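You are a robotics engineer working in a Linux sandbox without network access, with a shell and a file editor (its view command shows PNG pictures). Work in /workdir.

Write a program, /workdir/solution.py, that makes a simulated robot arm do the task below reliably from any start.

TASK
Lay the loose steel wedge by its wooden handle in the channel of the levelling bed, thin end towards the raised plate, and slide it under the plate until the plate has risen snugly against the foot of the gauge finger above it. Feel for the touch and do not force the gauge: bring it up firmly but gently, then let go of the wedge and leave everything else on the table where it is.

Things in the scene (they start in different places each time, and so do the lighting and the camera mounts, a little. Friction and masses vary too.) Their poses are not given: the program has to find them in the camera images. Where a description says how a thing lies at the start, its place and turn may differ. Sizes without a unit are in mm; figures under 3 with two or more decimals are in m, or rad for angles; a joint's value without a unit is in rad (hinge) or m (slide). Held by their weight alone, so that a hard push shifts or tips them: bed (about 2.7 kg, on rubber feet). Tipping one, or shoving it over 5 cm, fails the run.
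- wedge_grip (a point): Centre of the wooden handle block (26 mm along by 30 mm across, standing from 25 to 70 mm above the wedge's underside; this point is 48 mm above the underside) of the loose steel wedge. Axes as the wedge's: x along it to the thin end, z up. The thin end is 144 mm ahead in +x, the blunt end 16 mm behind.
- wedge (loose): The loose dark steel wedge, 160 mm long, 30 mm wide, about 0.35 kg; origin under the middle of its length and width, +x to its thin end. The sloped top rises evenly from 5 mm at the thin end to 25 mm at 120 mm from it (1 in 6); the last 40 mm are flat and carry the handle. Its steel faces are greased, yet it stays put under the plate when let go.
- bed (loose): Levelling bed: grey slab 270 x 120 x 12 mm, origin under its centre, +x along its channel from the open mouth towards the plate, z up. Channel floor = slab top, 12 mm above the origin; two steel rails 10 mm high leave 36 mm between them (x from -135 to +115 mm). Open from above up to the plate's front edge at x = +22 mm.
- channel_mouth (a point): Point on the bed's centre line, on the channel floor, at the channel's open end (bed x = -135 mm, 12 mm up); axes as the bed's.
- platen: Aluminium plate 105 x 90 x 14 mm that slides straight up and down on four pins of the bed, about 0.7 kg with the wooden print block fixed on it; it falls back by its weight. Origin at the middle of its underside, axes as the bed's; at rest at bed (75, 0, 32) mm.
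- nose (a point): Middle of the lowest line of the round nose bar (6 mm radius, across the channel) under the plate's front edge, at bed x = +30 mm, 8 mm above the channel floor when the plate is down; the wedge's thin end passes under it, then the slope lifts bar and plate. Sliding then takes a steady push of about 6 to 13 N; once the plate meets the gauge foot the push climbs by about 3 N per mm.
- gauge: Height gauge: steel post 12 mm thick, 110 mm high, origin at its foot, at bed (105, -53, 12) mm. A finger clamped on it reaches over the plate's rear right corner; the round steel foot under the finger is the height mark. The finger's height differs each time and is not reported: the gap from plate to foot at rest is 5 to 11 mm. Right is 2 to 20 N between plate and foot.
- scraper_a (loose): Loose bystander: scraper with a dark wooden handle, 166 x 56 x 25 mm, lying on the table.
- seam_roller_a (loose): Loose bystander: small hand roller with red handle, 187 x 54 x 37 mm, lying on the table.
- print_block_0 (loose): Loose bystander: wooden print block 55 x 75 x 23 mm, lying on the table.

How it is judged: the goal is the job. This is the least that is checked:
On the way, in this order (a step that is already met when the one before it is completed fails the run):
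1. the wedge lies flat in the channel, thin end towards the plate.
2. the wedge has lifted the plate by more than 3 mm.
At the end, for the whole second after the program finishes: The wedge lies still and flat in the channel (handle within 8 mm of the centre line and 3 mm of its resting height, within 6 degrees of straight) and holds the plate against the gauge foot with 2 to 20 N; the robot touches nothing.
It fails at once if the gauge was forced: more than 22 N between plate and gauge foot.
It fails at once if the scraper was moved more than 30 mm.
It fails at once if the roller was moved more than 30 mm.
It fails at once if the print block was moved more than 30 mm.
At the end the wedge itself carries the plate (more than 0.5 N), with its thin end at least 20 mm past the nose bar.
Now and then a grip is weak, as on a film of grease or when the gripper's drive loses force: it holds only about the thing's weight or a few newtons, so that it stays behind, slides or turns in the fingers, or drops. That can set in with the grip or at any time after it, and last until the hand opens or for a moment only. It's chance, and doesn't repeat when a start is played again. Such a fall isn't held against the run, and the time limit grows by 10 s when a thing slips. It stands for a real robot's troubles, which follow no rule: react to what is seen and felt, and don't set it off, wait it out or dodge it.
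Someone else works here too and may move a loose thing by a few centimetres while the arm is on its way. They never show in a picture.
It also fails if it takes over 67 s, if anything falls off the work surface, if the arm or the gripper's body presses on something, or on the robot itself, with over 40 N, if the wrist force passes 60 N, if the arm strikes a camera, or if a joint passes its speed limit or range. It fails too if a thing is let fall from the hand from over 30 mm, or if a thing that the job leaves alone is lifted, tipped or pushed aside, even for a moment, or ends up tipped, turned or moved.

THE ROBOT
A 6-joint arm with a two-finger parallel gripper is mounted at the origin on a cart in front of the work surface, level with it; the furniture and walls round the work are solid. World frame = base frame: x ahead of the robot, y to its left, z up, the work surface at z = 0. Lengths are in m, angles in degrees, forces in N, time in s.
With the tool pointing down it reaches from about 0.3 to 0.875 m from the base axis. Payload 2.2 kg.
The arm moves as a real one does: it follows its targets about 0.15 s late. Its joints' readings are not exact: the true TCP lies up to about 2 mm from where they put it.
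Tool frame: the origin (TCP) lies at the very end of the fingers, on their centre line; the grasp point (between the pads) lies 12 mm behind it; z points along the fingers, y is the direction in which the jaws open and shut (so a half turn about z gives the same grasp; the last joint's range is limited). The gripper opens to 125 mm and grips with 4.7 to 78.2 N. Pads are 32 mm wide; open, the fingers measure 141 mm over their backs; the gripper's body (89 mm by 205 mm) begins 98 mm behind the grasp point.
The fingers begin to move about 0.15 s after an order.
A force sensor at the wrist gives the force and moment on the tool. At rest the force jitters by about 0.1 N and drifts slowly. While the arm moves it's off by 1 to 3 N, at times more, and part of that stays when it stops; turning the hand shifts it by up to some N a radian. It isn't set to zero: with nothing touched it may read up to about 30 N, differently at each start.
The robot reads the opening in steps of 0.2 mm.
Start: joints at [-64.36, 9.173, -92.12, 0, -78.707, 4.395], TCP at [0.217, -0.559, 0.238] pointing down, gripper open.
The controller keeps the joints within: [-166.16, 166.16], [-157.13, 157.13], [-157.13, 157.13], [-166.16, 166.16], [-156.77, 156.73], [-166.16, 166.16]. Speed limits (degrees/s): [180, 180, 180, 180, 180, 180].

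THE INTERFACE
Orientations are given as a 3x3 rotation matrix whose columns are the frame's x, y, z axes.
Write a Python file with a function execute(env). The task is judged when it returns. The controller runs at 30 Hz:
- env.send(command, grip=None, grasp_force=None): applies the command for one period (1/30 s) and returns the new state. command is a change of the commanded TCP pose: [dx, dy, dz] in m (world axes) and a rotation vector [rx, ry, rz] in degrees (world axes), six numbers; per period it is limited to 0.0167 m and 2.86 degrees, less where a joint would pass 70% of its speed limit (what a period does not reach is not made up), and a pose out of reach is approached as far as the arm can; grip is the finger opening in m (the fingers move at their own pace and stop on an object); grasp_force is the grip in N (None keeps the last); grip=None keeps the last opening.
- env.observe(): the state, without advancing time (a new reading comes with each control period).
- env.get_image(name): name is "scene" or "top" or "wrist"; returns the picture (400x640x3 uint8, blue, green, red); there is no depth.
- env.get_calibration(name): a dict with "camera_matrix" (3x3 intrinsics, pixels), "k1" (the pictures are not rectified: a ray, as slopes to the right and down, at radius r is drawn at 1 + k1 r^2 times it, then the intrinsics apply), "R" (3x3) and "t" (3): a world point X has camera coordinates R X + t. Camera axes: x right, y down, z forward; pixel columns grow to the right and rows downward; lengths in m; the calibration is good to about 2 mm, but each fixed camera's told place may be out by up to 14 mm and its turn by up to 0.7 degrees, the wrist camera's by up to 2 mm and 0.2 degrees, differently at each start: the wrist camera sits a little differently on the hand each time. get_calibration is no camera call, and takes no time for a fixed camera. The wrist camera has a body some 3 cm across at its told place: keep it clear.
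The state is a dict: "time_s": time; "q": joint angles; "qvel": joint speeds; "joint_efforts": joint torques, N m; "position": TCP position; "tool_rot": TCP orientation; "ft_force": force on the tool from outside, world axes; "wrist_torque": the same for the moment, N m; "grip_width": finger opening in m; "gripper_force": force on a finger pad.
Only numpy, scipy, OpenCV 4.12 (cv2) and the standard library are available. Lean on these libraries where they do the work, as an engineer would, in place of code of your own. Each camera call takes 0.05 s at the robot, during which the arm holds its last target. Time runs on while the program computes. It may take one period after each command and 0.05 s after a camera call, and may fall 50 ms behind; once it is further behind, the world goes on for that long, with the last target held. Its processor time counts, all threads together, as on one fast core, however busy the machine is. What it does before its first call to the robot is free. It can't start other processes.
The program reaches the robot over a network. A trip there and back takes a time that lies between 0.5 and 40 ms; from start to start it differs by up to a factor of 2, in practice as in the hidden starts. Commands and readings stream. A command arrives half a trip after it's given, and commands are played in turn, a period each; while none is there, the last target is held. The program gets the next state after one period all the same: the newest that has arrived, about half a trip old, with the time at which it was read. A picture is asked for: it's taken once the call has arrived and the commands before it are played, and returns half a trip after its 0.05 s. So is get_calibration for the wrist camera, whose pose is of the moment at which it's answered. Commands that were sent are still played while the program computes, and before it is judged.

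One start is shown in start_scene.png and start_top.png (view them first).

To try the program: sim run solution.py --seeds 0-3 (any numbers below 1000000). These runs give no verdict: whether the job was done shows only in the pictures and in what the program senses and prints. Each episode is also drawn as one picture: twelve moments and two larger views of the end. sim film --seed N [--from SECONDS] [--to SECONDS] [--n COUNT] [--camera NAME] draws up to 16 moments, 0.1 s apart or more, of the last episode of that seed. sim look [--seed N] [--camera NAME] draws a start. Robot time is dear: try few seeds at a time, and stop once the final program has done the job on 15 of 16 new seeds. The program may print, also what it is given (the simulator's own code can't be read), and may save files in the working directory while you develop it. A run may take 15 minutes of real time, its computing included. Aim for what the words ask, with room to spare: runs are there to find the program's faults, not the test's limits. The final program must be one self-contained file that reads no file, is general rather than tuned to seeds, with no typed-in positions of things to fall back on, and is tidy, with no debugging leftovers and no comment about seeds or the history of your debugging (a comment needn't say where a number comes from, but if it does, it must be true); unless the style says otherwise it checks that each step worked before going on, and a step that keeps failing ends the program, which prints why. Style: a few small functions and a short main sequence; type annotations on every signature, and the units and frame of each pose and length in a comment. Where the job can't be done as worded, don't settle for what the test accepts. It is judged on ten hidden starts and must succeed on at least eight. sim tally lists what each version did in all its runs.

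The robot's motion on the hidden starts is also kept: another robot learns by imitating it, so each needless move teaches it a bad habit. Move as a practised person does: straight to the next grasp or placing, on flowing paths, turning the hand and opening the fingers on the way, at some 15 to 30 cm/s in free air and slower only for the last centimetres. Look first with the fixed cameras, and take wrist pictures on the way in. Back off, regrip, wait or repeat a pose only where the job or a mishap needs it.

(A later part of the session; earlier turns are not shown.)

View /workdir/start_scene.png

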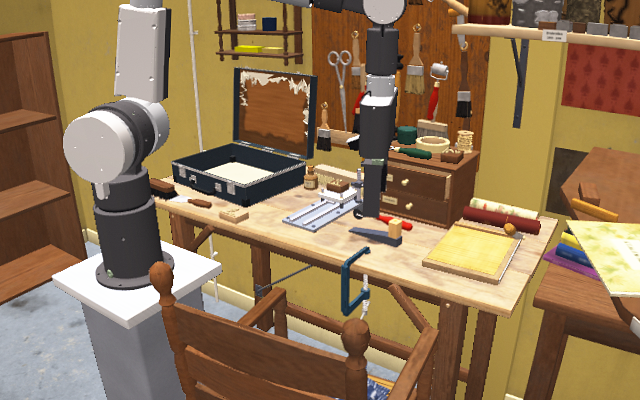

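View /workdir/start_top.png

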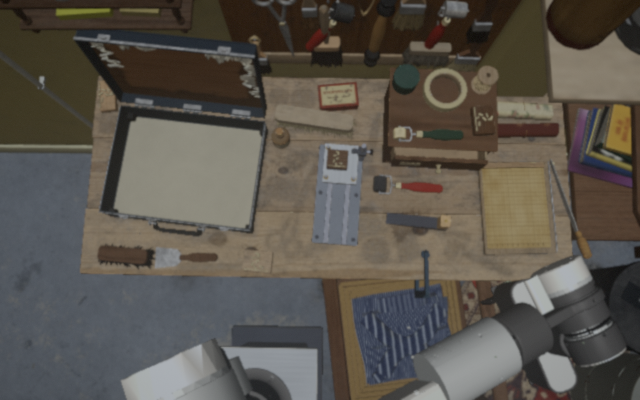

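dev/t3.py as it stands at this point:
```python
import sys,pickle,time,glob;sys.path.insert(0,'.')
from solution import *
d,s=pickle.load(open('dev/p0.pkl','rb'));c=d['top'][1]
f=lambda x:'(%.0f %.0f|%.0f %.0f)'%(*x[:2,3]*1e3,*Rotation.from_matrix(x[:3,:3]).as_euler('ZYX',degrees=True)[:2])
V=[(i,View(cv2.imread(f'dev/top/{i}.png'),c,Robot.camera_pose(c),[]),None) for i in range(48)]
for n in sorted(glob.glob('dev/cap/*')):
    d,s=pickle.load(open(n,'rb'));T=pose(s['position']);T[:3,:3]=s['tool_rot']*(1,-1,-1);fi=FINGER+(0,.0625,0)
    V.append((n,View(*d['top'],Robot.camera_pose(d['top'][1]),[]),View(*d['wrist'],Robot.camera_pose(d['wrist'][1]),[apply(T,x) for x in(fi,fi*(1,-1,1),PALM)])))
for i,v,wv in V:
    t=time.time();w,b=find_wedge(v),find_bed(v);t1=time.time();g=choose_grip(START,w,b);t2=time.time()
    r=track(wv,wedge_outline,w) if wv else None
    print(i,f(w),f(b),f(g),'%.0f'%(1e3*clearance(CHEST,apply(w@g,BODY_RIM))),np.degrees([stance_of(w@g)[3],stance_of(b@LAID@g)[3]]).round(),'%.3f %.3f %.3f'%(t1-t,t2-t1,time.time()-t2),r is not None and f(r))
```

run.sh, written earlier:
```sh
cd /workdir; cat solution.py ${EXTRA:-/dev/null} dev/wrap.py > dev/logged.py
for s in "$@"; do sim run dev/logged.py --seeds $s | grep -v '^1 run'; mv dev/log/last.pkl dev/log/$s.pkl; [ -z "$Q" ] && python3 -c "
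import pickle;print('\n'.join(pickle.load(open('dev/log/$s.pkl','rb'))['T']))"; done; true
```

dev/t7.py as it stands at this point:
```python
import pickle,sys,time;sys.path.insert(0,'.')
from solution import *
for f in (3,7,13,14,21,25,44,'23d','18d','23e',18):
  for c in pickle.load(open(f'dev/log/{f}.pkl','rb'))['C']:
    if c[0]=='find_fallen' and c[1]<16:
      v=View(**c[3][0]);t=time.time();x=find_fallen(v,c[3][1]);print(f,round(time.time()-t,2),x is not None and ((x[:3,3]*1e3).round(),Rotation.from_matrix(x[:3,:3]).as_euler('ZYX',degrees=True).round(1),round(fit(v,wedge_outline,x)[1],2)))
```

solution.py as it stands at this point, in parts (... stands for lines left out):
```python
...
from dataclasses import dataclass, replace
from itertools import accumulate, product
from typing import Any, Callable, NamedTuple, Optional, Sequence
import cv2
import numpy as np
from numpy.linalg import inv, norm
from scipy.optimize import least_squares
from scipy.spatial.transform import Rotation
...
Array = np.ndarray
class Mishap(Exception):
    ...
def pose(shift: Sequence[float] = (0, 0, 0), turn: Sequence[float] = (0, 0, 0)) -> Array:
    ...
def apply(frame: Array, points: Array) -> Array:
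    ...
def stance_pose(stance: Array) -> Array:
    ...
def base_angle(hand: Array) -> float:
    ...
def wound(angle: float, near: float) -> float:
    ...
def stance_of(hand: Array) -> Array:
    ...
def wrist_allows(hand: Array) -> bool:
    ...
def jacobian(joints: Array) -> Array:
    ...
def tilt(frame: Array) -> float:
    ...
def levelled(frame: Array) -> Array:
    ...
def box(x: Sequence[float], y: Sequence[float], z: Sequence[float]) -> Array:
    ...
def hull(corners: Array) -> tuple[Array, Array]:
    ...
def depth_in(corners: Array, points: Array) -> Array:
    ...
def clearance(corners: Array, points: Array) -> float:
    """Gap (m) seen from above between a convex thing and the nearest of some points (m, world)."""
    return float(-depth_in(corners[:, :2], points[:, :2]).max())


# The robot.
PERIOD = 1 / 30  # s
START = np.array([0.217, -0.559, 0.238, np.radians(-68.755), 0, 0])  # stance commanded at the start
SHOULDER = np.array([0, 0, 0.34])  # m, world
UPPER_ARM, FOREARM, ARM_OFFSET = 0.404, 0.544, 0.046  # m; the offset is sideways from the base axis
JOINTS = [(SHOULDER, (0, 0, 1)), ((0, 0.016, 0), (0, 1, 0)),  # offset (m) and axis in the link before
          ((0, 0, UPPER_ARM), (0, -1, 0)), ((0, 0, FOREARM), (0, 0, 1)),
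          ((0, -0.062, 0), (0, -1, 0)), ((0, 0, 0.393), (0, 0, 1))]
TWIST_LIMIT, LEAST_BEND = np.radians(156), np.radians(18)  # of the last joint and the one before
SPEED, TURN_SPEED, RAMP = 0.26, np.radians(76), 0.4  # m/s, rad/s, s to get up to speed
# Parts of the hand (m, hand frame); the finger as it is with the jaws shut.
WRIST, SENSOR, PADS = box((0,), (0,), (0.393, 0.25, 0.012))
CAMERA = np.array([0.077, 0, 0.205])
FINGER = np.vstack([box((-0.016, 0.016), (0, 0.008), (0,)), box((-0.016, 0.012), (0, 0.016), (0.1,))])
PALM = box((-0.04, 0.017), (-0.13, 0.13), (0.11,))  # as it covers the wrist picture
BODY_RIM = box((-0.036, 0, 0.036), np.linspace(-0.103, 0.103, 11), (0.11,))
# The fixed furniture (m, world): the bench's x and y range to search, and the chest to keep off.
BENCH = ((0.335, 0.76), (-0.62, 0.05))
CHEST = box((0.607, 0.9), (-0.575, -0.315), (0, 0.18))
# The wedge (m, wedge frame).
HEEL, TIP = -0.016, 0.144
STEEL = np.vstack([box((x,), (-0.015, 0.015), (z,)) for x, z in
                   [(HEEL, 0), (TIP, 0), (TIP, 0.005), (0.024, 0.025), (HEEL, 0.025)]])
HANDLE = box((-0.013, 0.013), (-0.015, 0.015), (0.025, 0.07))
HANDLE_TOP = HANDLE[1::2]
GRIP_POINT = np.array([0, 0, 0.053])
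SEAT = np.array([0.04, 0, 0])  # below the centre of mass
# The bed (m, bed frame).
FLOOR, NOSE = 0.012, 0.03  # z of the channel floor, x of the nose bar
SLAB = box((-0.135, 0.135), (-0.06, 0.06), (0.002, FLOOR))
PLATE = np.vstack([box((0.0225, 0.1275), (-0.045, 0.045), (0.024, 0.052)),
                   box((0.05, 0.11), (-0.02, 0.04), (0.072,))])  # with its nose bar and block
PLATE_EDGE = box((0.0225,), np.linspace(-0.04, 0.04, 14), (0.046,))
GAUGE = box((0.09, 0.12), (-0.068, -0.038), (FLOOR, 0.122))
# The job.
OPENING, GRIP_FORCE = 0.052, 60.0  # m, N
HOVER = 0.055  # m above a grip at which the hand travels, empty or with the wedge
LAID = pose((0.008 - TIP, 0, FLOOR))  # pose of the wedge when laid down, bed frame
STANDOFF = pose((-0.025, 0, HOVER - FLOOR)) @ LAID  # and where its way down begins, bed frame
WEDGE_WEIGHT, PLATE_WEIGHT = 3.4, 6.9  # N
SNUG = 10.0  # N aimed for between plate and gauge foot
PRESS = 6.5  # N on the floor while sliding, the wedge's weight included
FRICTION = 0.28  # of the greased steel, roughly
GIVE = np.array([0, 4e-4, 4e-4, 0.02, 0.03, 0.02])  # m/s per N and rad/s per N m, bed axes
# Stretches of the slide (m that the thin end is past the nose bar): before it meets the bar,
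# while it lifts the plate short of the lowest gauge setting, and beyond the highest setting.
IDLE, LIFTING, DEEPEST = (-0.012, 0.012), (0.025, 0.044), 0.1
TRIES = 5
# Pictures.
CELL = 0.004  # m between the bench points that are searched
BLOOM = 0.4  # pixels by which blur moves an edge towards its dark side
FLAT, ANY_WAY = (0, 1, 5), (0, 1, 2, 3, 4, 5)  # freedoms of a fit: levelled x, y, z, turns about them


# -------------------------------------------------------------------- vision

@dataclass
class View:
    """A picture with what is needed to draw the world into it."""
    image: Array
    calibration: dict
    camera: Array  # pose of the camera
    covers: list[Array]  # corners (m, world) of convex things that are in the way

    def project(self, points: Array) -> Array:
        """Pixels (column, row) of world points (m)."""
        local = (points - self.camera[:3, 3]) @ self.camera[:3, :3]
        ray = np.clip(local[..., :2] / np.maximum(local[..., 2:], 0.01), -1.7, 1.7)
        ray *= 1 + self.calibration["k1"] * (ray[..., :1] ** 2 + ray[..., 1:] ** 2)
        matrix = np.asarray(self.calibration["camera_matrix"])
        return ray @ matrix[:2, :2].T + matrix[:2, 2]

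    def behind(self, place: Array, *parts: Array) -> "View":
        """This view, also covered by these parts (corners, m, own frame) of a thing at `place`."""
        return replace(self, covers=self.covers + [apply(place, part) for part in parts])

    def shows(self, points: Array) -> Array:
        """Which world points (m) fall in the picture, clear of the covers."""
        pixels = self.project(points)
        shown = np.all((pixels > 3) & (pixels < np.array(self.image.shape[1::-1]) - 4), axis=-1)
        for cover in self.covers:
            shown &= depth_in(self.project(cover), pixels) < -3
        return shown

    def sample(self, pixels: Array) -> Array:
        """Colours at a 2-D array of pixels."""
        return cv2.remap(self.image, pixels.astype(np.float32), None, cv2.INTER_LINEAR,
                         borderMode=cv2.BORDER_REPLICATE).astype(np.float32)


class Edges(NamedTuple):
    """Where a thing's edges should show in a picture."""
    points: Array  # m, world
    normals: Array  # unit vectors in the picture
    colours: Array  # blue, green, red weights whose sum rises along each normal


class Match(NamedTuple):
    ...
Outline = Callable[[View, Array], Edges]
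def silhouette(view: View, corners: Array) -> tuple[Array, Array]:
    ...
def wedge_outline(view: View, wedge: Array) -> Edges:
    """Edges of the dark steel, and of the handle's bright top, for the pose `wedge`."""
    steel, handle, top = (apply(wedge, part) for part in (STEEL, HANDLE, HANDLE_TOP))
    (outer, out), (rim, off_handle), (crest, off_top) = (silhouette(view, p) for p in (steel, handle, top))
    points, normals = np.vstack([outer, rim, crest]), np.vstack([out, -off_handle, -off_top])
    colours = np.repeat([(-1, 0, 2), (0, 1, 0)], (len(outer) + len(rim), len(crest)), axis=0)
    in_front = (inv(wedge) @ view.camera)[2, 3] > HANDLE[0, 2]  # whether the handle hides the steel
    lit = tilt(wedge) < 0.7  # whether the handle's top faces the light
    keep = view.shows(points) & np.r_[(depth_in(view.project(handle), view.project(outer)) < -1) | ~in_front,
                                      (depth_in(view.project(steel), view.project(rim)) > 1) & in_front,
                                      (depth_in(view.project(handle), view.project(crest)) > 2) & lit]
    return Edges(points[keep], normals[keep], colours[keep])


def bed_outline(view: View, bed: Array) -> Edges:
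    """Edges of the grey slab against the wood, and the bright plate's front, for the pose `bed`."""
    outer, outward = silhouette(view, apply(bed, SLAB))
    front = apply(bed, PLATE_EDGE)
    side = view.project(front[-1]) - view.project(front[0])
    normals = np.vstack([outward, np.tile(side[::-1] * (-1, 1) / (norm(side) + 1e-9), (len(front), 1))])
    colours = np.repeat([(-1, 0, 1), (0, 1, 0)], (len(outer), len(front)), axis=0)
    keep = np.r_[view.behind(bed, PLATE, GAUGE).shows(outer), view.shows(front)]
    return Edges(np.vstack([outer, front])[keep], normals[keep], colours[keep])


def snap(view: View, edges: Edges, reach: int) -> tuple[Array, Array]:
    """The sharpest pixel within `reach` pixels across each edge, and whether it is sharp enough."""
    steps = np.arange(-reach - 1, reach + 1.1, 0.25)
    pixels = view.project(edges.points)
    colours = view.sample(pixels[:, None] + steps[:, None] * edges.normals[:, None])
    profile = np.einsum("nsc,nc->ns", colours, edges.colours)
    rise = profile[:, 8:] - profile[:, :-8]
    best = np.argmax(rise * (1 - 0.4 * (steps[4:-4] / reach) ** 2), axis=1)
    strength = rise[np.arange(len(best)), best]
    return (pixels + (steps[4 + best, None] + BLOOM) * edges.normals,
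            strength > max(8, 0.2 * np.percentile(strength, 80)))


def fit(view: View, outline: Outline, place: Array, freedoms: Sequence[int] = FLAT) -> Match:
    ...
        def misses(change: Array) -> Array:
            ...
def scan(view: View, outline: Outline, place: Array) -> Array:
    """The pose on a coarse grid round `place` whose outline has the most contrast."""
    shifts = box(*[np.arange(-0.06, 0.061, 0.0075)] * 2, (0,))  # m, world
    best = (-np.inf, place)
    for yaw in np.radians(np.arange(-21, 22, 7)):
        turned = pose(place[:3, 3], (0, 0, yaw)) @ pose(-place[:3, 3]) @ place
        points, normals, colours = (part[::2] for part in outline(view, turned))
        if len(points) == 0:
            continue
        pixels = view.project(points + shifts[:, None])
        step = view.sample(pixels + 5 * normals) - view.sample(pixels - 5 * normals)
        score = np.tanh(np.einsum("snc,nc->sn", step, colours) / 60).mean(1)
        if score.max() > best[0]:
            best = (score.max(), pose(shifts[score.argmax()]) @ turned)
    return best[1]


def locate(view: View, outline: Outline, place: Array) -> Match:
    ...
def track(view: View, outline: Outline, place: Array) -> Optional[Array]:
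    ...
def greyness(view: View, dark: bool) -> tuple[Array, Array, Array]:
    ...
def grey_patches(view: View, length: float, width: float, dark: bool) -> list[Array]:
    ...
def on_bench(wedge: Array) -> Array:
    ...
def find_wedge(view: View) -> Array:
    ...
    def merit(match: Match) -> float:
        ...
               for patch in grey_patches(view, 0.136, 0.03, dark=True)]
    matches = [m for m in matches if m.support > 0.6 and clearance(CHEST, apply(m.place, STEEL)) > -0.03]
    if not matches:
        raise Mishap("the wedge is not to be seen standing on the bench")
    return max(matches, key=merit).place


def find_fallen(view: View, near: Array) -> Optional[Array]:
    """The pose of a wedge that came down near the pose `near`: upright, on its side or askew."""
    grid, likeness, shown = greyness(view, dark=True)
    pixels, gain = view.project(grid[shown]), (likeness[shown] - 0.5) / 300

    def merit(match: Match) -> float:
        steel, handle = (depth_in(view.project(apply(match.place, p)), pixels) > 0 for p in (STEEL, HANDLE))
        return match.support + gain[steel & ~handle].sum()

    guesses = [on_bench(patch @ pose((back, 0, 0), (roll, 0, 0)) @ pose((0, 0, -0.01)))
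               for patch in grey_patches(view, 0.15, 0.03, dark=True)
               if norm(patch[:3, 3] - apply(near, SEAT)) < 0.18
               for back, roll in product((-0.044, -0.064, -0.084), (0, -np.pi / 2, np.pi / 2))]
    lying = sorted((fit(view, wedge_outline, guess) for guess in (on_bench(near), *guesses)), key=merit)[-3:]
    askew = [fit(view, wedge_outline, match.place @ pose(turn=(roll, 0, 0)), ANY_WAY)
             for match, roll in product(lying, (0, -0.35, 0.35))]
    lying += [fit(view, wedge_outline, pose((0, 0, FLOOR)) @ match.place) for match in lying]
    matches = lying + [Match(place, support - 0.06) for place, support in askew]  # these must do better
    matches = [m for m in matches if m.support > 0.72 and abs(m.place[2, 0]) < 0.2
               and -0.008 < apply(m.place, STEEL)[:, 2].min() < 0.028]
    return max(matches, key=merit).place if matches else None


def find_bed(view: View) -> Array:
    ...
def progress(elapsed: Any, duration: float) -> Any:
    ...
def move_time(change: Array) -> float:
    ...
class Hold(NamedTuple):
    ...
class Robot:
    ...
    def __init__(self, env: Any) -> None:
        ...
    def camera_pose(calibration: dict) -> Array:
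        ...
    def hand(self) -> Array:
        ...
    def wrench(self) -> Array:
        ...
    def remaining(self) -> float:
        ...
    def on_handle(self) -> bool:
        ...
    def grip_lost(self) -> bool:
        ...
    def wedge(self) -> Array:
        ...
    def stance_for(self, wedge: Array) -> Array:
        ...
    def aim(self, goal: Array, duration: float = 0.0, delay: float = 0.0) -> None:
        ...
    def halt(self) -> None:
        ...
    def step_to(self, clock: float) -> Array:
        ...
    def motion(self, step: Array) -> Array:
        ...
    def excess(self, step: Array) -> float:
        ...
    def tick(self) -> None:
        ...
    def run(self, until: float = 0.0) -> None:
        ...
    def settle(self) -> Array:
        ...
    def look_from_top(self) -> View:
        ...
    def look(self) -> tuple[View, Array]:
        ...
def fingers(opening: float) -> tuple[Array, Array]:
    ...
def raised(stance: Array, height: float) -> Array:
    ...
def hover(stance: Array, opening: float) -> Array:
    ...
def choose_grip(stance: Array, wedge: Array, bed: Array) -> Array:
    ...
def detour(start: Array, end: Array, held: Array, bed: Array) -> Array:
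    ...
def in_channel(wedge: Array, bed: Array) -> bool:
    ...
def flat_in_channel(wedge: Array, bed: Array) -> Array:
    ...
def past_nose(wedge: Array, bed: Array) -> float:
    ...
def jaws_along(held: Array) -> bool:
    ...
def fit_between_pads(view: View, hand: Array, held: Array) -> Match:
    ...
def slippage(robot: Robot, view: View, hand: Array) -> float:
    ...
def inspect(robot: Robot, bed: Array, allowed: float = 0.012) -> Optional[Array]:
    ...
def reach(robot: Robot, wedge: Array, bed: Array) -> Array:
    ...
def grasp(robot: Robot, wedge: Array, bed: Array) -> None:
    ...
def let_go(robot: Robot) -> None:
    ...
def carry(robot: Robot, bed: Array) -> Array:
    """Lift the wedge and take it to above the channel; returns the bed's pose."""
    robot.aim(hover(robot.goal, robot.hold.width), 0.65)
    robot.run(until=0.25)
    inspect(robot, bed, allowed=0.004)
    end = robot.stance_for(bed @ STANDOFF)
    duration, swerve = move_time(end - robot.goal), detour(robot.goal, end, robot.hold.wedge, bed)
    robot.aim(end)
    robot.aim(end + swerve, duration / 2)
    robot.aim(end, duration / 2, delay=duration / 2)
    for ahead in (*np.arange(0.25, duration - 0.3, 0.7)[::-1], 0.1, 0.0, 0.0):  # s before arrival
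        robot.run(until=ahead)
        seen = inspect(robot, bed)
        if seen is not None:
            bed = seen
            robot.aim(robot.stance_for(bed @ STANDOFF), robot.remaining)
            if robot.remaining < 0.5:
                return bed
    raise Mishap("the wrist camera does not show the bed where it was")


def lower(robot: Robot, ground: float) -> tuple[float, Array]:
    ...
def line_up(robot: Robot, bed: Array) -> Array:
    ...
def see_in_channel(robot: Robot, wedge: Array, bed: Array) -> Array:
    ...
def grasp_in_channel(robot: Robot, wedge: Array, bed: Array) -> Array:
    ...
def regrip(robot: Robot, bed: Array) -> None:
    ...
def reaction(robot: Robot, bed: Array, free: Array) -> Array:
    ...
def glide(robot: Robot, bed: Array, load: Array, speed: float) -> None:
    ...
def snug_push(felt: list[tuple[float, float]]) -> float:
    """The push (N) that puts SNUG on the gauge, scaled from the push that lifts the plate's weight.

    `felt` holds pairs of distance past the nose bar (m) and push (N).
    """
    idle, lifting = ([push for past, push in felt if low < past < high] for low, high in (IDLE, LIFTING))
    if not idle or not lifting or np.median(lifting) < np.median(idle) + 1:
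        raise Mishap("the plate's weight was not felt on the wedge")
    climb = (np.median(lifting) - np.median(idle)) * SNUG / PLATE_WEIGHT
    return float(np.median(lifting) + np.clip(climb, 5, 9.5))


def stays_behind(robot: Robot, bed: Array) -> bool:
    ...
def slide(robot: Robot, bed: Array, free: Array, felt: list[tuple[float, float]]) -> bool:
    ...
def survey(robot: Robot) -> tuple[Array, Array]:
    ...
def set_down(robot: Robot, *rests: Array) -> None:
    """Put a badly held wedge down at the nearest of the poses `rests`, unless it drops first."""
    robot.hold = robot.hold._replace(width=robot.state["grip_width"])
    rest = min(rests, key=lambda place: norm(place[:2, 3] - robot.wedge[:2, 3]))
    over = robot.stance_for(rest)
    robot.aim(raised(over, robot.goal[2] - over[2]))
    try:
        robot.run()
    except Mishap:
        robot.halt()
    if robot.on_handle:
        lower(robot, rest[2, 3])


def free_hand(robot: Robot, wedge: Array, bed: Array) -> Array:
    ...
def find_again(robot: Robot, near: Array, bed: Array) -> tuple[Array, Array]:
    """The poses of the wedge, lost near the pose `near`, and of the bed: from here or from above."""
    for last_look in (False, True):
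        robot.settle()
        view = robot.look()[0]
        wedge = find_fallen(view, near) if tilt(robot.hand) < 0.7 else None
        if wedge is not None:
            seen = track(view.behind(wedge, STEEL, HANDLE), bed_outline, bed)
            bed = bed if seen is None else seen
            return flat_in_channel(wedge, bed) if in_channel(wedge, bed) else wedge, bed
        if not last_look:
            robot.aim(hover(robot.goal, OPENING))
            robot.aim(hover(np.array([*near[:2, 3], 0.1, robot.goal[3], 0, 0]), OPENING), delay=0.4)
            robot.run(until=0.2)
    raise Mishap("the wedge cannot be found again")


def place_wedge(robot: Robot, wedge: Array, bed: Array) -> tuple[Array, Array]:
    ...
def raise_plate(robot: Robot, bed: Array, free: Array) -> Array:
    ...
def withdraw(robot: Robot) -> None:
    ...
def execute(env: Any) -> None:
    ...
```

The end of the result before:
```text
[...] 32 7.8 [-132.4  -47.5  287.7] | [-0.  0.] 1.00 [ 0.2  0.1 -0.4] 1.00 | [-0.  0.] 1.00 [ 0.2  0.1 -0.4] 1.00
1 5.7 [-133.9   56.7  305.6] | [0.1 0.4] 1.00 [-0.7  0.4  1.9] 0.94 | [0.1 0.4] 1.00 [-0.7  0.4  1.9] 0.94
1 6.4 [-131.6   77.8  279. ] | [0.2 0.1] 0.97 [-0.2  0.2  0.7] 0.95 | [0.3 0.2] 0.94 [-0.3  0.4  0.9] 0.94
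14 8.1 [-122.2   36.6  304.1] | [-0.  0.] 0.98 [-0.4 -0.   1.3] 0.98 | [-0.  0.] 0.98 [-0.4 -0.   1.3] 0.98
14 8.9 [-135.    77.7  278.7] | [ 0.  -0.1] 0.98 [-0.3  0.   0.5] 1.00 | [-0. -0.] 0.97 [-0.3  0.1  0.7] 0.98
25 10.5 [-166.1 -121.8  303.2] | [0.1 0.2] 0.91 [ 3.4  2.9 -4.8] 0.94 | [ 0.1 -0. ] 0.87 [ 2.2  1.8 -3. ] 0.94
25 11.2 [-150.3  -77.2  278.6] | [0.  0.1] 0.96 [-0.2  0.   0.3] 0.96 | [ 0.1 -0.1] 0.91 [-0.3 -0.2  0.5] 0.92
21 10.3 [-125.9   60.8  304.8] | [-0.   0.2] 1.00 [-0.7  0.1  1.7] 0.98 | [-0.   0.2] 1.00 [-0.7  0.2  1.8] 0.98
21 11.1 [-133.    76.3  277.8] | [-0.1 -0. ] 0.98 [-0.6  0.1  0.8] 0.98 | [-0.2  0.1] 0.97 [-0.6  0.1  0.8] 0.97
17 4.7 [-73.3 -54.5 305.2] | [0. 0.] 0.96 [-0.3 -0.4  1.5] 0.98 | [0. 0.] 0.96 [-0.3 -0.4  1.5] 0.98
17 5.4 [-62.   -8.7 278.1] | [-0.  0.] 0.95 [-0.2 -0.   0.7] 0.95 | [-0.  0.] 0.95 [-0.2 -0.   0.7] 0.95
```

```bash
cd /workdir; sed -i 's/(0.002, FLOOR)/(0.001, FLOOR)/' solution.py; cat > dev/t9.py <<'E'
import pickle,sys;sys.path.insert(0,'.')
import solution
from solution import *
np.set_printoptions(precision=1,suppress=True,linewidth=200)
c=[c for c in pickle.load(open('dev/log/23e.pkl','rb'))['C'] if c[0]=='find_fallen'][1]
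v=View(**c[3][0]);f0=solution.fit
def f(*a):
    m=f0(*a)
    if m[1]>.45:print(len(a),m[0][:3,3]*1e3,Rotation.from_matrix(m[0][:3,:3]).as_euler('ZYX',degrees=True),round(m[1],2))
    return m
solution.fit=f;x=find_fallen(v,c[3][1]);x=f(v,wedge_outline,f(v,wedge_outline,pose((0,0,.014))@x)[0])[0]
im=cv2.resize(v.image,None,fx=10,fy=10,interpolation=cv2.INTER_CUBIC);E=wedge_outline(v,x);F,S=snap(v,E,3)
for u,g,s in zip(v.project(E.points),F,S): cv2.circle(im,tuple(((u+.5)*10).astype(int)),3,(0,0,255),-1);cv2.circle(im,tuple(((g+.5)*10).astype(int)),2,(0,255,0) if s else (255,0,0),-1)
cv2.imwrite('dev/b.png',im[1700:2350,2900:4500])
E
python3 dev/t9.py
```

View /workdir/dev/b.png

```text
3 [ 438.3 -145.7    0. ] [-9.5 -0.1 -0. ] 0.81
3 [ 565.3 -151.    15. ] [170.5   0.  -90. ] 0.66
3 [ 588.5 -149.9   15. ] [170.1   0.  -90. ] 0.45
3 [ 594.2 -165.7    0. ] [175.   0.   0.] 0.57
3 [ 588.6 -149.5   15. ] [170.3   0.  -90. ] 0.45
3 [ 466.8 -153.6   15. ] [ -6.   0. -90.] 0.46
3 [ 468.6 -136.3   15. ] [-6.1  0.  90. ] 0.48
3 [ 438.5 -145.7    0. ] [-6.8  0.   0. ] 0.56
3 [ 438.1 -145.6    0. ] [-9.6  0.   0. ] 0.82
3 [558.9  21.7  15. ] [175.4   0.  -90. ] 0.53
3 [557.   -4.6  15. ] [169.5   0.   90. ] 0.46
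3 [585.8  18.5  15. ] [174.8   0.  -90. ] 0.57
3 [586.9  -0.6  15. ] [173.2   0.   90. ] 0.48
3 [588.3  17.8  15. ] [174.5   0.  -90. ] 0.55
3 [584.8  -7.1  15. ] [169.3   0.   90. ] 0.48
3 [472.1  29.9  15. ] [-6.4  0.  90. ] 0.45
3 [461.3  31.1  15. ] [-6.5  0.  90. ] 0.5
3 [431.2  15.2  15. ] [ -5.   0. -90.] 0.52
4 [ 555.8 -140.7   45.5] [175.3  28.4 -95.2] 0.68
4 [ 563.4 -151.7   39.6] [ 169.   -18.5 -149.2] 0.65
4 [ 531.2 -123.6  102.6] [160.  -45.7 -68.7] 0.65
4 [ 440.8 -136.    14.9] [-9.6 -1.1 14.4] 0.64
4 [ 432.3 -128.9   82.6] [-10.8  13.5 -21.9] 0.46
4 [ 439.3 -131.6   30.5] [-11.1   2.5  16.6] 0.61
4 [ 438.9 -141.6   20.7] [-7.5  1.  -0.2] 0.64
4 [ 424.4 -122.7  100.3] [-10.9  13.2 -18. ] 0.57
4 [ 439.2 -131.8   31. ] [-10.9   2.8  16.2] 0.61
3 [ 561.  -144.4   27. ] [168.7   0.  -90. ] 0.48
3 [ 439.3 -143.3   12. ] [-7.1 -0.1 -0. ] 0.62
3 [ 439.3 -143.5   12. ] [-7.  0.  0.] 0.63
3 [ 439.3 -142.9   14. ] [-7.1  0.   0. ] 0.65
3 [ 439.3 -143.    14. ] [-7.  0.  0.] 0.64
```

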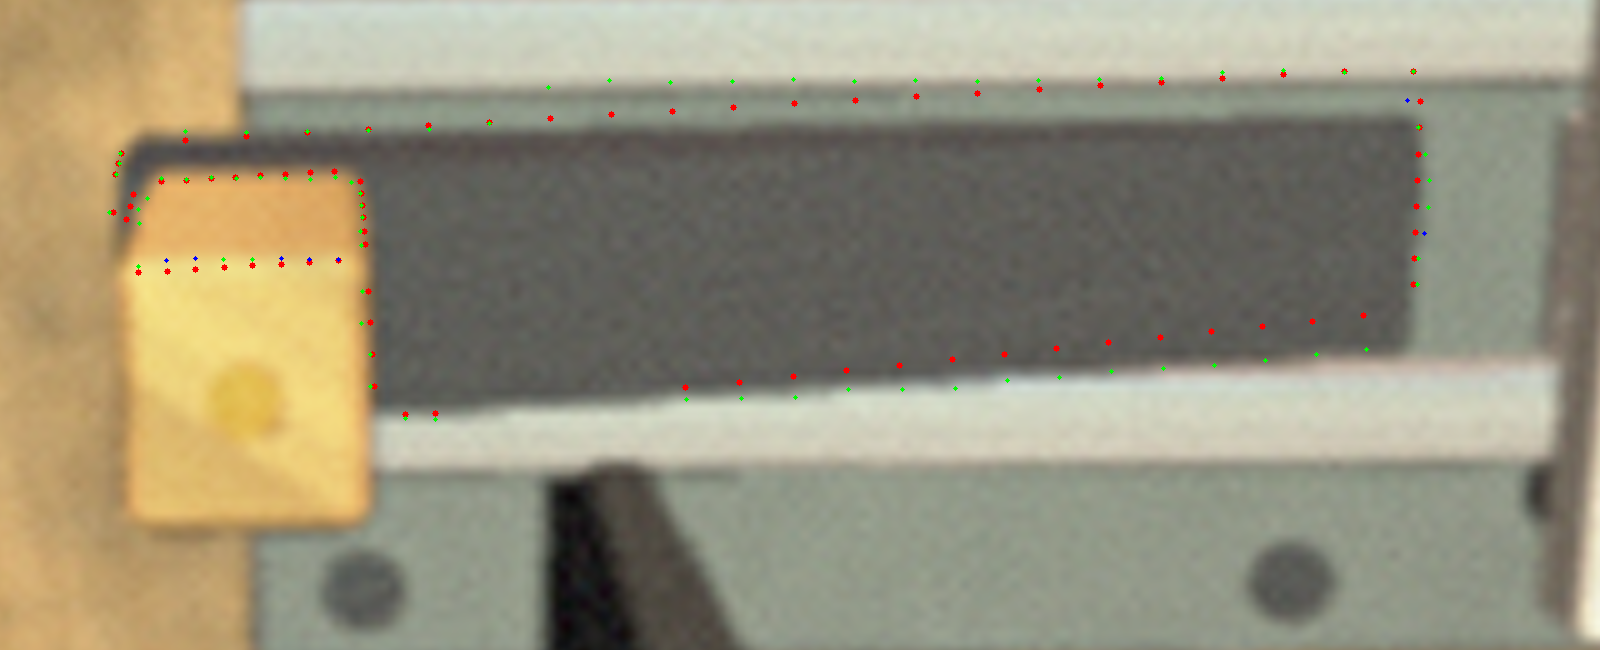

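```bash
cd /workdir; python3 - <<'E'
s=open('solution.py').read()
def rep(a,b):
    global s
    assert s.count(a)==1,(a,s.count(a)); s=s.replace(a,b)
rep("whose sum rises along each normal\n","whose sum rises along each normal\n    dark: Array  # whether each has dark steel on its inner side\n")
rep("    colours = np.repeat([(-1, 0, 2), (0, 1, 0)], (len(outer) + len(rim), len(crest)), axis=0)\n","    dark = np.arange(len(points)) < len(outer) + len(rim)\n    colours = np.where(dark[:, None], (-1, 0, 2), (0, 1, 0))\n")
rep("Edges(points[keep], normals[keep], colours[keep])","Edges(points[keep], normals[keep], colours[keep], dark[keep])")
rep("front])[keep], normals[keep], colours[keep])","front])[keep], normals[keep], colours[keep], np.zeros(keep.sum(), bool))")
rep("    best = np.argmax(rise * (1","    darkness = np.where(edges.dark[:, None], (colours[:, :-8, 2] + 10) ** -2, 1)\n    best = np.argmax(rise * darkness * (1")
rep("points, normals, colours = (part","points, normals, colours, _ = (part")
rep('''    robot.hold = robot.hold._replace(width=robot.state["grip_width"])
''','''    robot.hold = robot.hold._replace(width=robot.state["grip_width"])
''')
open('solution.py','w').write(s)
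E
OMP_NUM_THREADS=1 python3 dev/t7.py;  OMP_NUM_THREADS=1 python3 dev/t3.py | cut -c1-42 | paste - - - -
cat > dev/t10.py <<'E'
import pickle,sys,glob;sys.path.insert(0,'.')
import solution
from solution import *
A=[]
for f in glob.glob('dev/log/*.pkl'):
  C=pickle.load(open(f,'rb'))['C']
  for i,c in enumerate(C):
    if c[0]=='track' and c[3][1]=='wedge_outline' and c[4] is not None:
      m=locate(View(**c[3][0]),wedge_outline,c[3][2]);d=norm(m[0][:3,3]-c[4][:3,3])*1e3;A.append((C[i-1][4][1],m[1],d))
      if d>2 or m[1]<.78: print(f,c[1],np.round(A[-1],2))
print(len(A),np.mean(A,0))
E
OMP_NUM_THREADS=1 python3 dev/t10.py
```

```text
3 0.5 (array([ 363., -266.,   -4.]), array([-7.6, -1.6, -0.1]), 1.0)
7 0.53 (array([ 390., -120.,    8.]), array([-6.9, -7.2,  0.5]), 1.0)
13 0.51 (array([ 400., -160.,   12.]), array([-6.4, -0.1, -0.1]), 0.97)
14 0.51 (array([ 448., -259.,    0.]), array([-49.4,   0. ,   0. ]), 0.95)
21 0.56 (array([ 518., -274.,    0.]), array([-131.1,   -0. ,    0. ]), 1.0)
25 0.54 (array([ 382., -207.,    0.]), array([-4.6,  0. ,  0. ]), 1.0)
25 0.49 (array([ 385., -206.,    0.]), array([-4.7,  0. ,  0. ]), 1.0)
44 0.52 (array([ 351., -234.,   12.]), array([11.4,  0.1,  0. ]), 1.0)
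23d 0.73 (array([ 404., -208.,   15.]), array([-40.8,   0. ,  90. ]), 1.0)
23d 0.53 (array([ 403., -207.,   15.]), array([-40.6,   0. ,  90. ]), 0.98)
18d 0.53 (array([ 396., -137.,   27.]), array([ -7.4,   0. , -90. ]), 0.98)
18d 0.53 (array([ 396., -136.,   27.]), array([ -7.3,   0. , -90. ]), 0.94)
18d 0.52 (array([ 395., -136.,   27.]), array([ -7.4,   0. , -90. ]), 0.99)
23e 0.75 (array([ 405., -207.,   15.]), array([-41.3,   0. ,  90. ]), 1.0)
23e 0.75 (array([ 439., -143.,   12.]), array([-9.6,  0. ,  0. ]), 0.96)
18 0.53 (array([ 399., -137.,   27.]), array([ -4.1,   0. , -90. ]), 0.95)
18 0.54 (array([ 421., -132.,   12.]), array([-10.5,   0. ,   0. ]), 0.87)
0 (449 -497|37 0) (574 -189|-13 0) (0 0|-9	1 (525 -379|-129 0) (594 -109|12 0) (0 3|9	2 (533 -290|-160 0) (553 -169|-9 0) (0 0|9	3 (399 -284|-6 0) (552 -139|3 0) (0 0|-90 
4 (556 -295|-92 0) (560 -146|-9 0) (0 0|90	5 (390 -362|-21 0) (545 -155|-4 0) (0 0|-9	6 (527 -408|-134 0) (563 -129|-5 0) (0 5|9	7 (396 -271|8 0) (568 -105|-6 0) (0 0|-90 
8 (461 -302|-17 0) (540 -97|13 0) (0 0|-90	9 (523 -351|-103 0) (559 -177|-9 0) (0 0|9	10 (567 -376|-99 0) (549 -147|4 0) (0 3|90	11 (564 -394|-140 0) (523 -175|-13 0) (0 7
12 (566 -351|-120 0) (565 -117|-10 0) (0 3	13 (406 -325|-25 0) (568 -170|-5 0) (0 0|-	14 (473 -368|-78 0) (576 -136|-3 0) (0 0|9	15 (513 -475|110 0) (579 -163|-15 0) (0 0|
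16 (456 -457|-22 0) (544 -199|-2 0) (0 0|-	17 (482 -329|-70 0) (569 -158|-2 0) (0 0|9	18 (403 -220|-30 0) (573 -152|-14 0) (0 0|	19 (539 -412|131 0) (557 -160|-10 0) (-0 -
20 (421 -391|-4 0) (571 -164|-4 0) (0 0|-9	21 (516 -246|-134 0) (536 -122|-12 0) (0 0	22 (480 -321|-64 0) (515 -187|3 0) (0 0|-9	23 (452 -214|-97 0) (595 -127|-11 0) (0 0|
24 (535 -481|133 0) (554 -203|0 0) (-0 -5|	25 (448 -443|77 0) (585 -118|-12 0) (0 0|-	26 (487 -258|5 0) (554 -144|5 0) (0 0|-90 	27 (529 -380|-142 0) (583 -130|-6 0) (0 7|
28 (526 -312|154 0) (553 -121|7 0) (3 -0|1	29 (453 -303|-68 0) (543 -175|-7 0) (0 0|-	30 (472 -336|-88 0) (564 -155|1 0) (0 0|90	31 (577 -289|-141 0) (604 -177|4 0) (0 0|9
32 (569 -310|-173 0) (552 -161|-4 0) (0 5|	33 (484 -374|101 0) (532 -150|-12 0) (0 0|	34 (468 -326|16 0) (553 -140|5 0) (0 0|-90	35 (376 -257|-58 0) (562 -159|-6 0) (0 0|-
36 (384 -403|18 0) (523 -195|-5 0) (0 0|-9	37 (382 -357|-23 0) (494 -225|4 0) (0 0|-9	38 (487 -308|-91 0) (512 -165|-1 0) (0 0|9	39 (524 -441|117 0) (556 -165|-4 0) (-0 -3
40 (451 -472|114 0) (579 -163|-19 0) (0 0|	41 (431 -376|-51 0) (486 -227|-1 0) (0 0|-	42 (490 -400|125 0) (573 -157|1 0) (0 0|-9	43 (434 -498|-1 0) (549 -212|10 0) (0 0|-9
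44 (386 -350|-8 0) (515 -205|12 0) (0 0|-9	45 (526 -431|118 0) (538 -103|9 0) (-0 -3|	46 (399 -396|22 0) (561 -211|5 0) (0 0|-90	47 (532 -414|-129 0) (558 -188|13 0) (0 5|
dev/cap/0.pkl (449 -497|37 0) (574 -189|-1	dev/cap/10.pkl (540 -409|-100 0) (527 -176	dev/cap/11.pkl (556 -402|-139 0) (511 -184	dev/cap/12.pkl (556 -366|-118 0) (548 -128
dev/cap/20.pkl (396 -434|-5 0) (550 -206|-	dev/cap/27.pkl (513 -419|-140 0) (561 -161	dev/cap/28.pkl (496 -326|150 0) (536 -138|	dev/cap/32.pkl (557 -311|-173 0) (541 -160
dev/cap/36.pkl (389 -417|20 0) (517 -202|-	dev/cap/4.pkl (546 -309|-94 0) (555 -163|-	dev/cap/45.pkl (533 -463|117 0) (551 -133|	
dev/log/11.pkl 9.4417 [0.77 0.9  4.08]
dev/log/11.pkl 10.8833 [0.81 0.94 9.5 ]
dev/log/11.pkl 11.6 [0.77 0.94 8.06]
dev/log/11.pkl 15.925 [0.93 0.88 2.53]
dev/log/11.pkl 17.3667 [0.81 0.86 2.07]
dev/log/32.pkl 11.775 [0.77 1.   5.93]
dev/log/32.pkl 12.9667 [0.86 0.88 2.2 ]
dev/log/32.pkl 13.6917 [0.92 1.   2.76]
dev/log/32.pkl 15.15 [1.   1.   3.73]
dev/log/32.pkl 16.6083 [1.   1.   2.34]
dev/log/32.pkl 17.3417 [1.   1.   3.45]
dev/log/32.pkl 18.7917 [1.   1.   2.58]
dev/log/32.pkl 19.525 [1.   1.   3.75]
dev/log/7.pkl 6.5083 [0.74 0.78 0.32]
178 [0.93412739 0.95473542 0.61879616]
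```

```bash
cd /workdir; python3 - <<'E'
s=open('solution.py').read()
def rep(a,b):
    global s
    assert s.count(a)==1,(a,s.count(a)); s=s.replace(a,b)
rep("    if not idle or not lifting or","    idle = idle or [FRICTION * PRESS]\n    if not lifting or")
rep("robot.hold.width), 0.65)\n    robot.run(until=0.25)","robot.hold.width), 0.8)\n    robot.run(until=0.3)")
open('solution.py','w').write(s)
E
Q=1 bash dev/run.sh 100 101 102 103 104 105 | grep -v drawn
cat > dev/sp.py <<'E'
import sys;A=sys.argv[1:];exec(open('dev/plot.py').read().split('cols=[]')[0])
I=[]
for f in A:
    L=pickle.load(open(f'dev/log/{f}.pkl','rb'));S=[s[2] for s in L['S']];g=lambda k:np.array([s[k] for s in S]);t=g('time_s');P=g('position')
    v=norm(np.gradient(P,t,axis=0),axis=1);m=[c[2] for c in L['C'] if c[0] in('reach','grasp','carry','lower','slide')]
    I.append(panel(t,np.c_[v,P[:,2],abs(g('qvel')[:,5])/500],f,950,300,m))
    k=np.searchsorted(t,m[1]);j=k+np.argmax(P[k:,2]>P[k,2]+.037);print(f,'lift wobble',norm(P[k:j,:2]-P[k,:2],axis=1).max().round(4),'q6',abs(g('q')[:,5]).max().round())
cv2.imwrite('dev/b.png',np.vstack([np.hstack(I[i:i+2]) for i in range(0,len(I),2)]))
E
python3 dev/sp.py 100 101 102 103 104 105; python3 dev/plot.py 100:s 101:s 102:s 103:s 104:s 105:s
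```

View /workdir/dev/b.png

View /workdir/dev/a.png

```text
seed 100: ran (17.62 s, 0.1 s of it while the program computed)
  peaks (forces smoothed over 0.04 s; joint_speed as a share of its limit): {'wrist_N': 16.83, 'joint_speed': 0.35}
  printed:
    idle 1.4 lift 6.8 target 14.6 past 87.2 [-1.501e+01 -6.600e-01  7.350e+00  7.000e-02 -1.500e-01 -1.000e-02] (1.4 0.2 -42.2 | 89.8 0.0 -0.0) (-26.8 -0.7 12.5 | -0.3 -0.1 -0.0)
    Done: the plate is snug, with the thin end 86 mm past the nose bar.
seed 101: ran (16.67 s, 0.12 s of it while the program computed)
  peaks (forces smoothed over 0.04 s; joint_speed as a share of its limit): {'wrist_N': 14.11, 'joint_speed': 0.55}
  printed:
    idle 1.1 lift 5.5 target 11.8 past 77.4 [-12.62  -0.51   8.65  -0.02  -0.11  -0.04] (-1.2 -0.1 -42.4 | 90.0 -0.0 0.1) (-36.6 0.5 12.1 | -0.1 -0.2 -0.1)
    Done: the plate is snug, with the thin end 77 mm past the nose bar.
seed 102: ran (18.62 s, 0.12 s of it while the program computed)
  peaks (forces smoothed over 0.04 s; joint_speed as a share of its limit): {'wrist_N': 12.43, 'joint_speed': 0.4}; upsets: ['wedge was moved 26 mm at 1.4 s']
  printed:
    idle 1.0 lift 4.8 target 10.2 past 84.0 [-1.117e+01 -5.100e-01  8.930e+00 -1.000e-02 -1.600e-01  1.000e-02] (-1.0 0.3 -42.3 | -89.7 -0.0 -0.0) (-30.0 -1.1 12.2 | 0.1 -0.1 -0.3)
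    Done: the plate is snug, with the thin end 84 mm past the nose bar.
seed 103: ran (17.23 s, 0.78 s of it while the program computed)
  peaks (forces smoothed over 0.04 s; joint_speed as a share of its limit): {'wrist_N': 19.27, 'joint_speed': 0.53}; upsets: ['wedge was moved 18 mm at 1.0 s']
  printed:
    Mishap: the wedge slipped in the fingers.
    idle 1.7 lift 7.9 target 16.9 past 54.3 [-17.97  -2.17  10.06  -0.02  -0.16  -0.03] (-0.5 -1.2 -42.4 | 89.8 -0.0 0.0) (-59.7 1.7 12.0 | -0.2 -0.3 -0.1)
    Done: the plate is snug, with the thin end 54 mm past the nose bar.
seed 104: ran (16.87 s, 0.17 s of it while the program computed)
  peaks (forces smoothed over 0.04 s; joint_speed as a share of its limit): {'wrist_N': 13.2, 'joint_speed': 0.51}
  printed:
    idle 0.8 lift 4.9 target 10.8 past 71.0 [-11.32   0.11   8.7   -0.03  -0.11  -0.03] (-0.1 0.3 -45.4 | 90.0 -0.0 -0.4) (-43.0 0.2 11.9 | -0.2 -0.3 -0.5)
    Done: the plate is snug, with the thin end 70 mm past the nose bar.
seed 105: ran (14.59 s, 0.17 s of it while the program computed)
  peaks (forces smoothed over 0.04 s; joint_speed as a share of its limit): {'wrist_N': 14.32, 'joint_speed': 0.49}; upsets: ['wedge was moved 29 mm at 1.3 s']
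  printed:
    idle 1.1 lift 5.7 target 12.3 past 56.3 [-13.31  -1.17   9.31   0.07  -0.24  -0.02] (-1.4 -2.0 -42.2 | 90.2 -0.0 0.0) (-57.7 1.4 12.3 | -0.1 -0.2 -0.1)
    Done: the plate is snug, with the thin end 56 mm past the nose bar.
100 lift wobble 0.0051 q6 91.0
101 lift wobble 0.0057 q6 78.0
102 lift wobble 0.0049 q6 100.0
103 lift wobble 0.0036 q6 63.0
104 lift wobble 0.0047 q6 87.0
105 lift wobble 0.0048 q6 69.0
```

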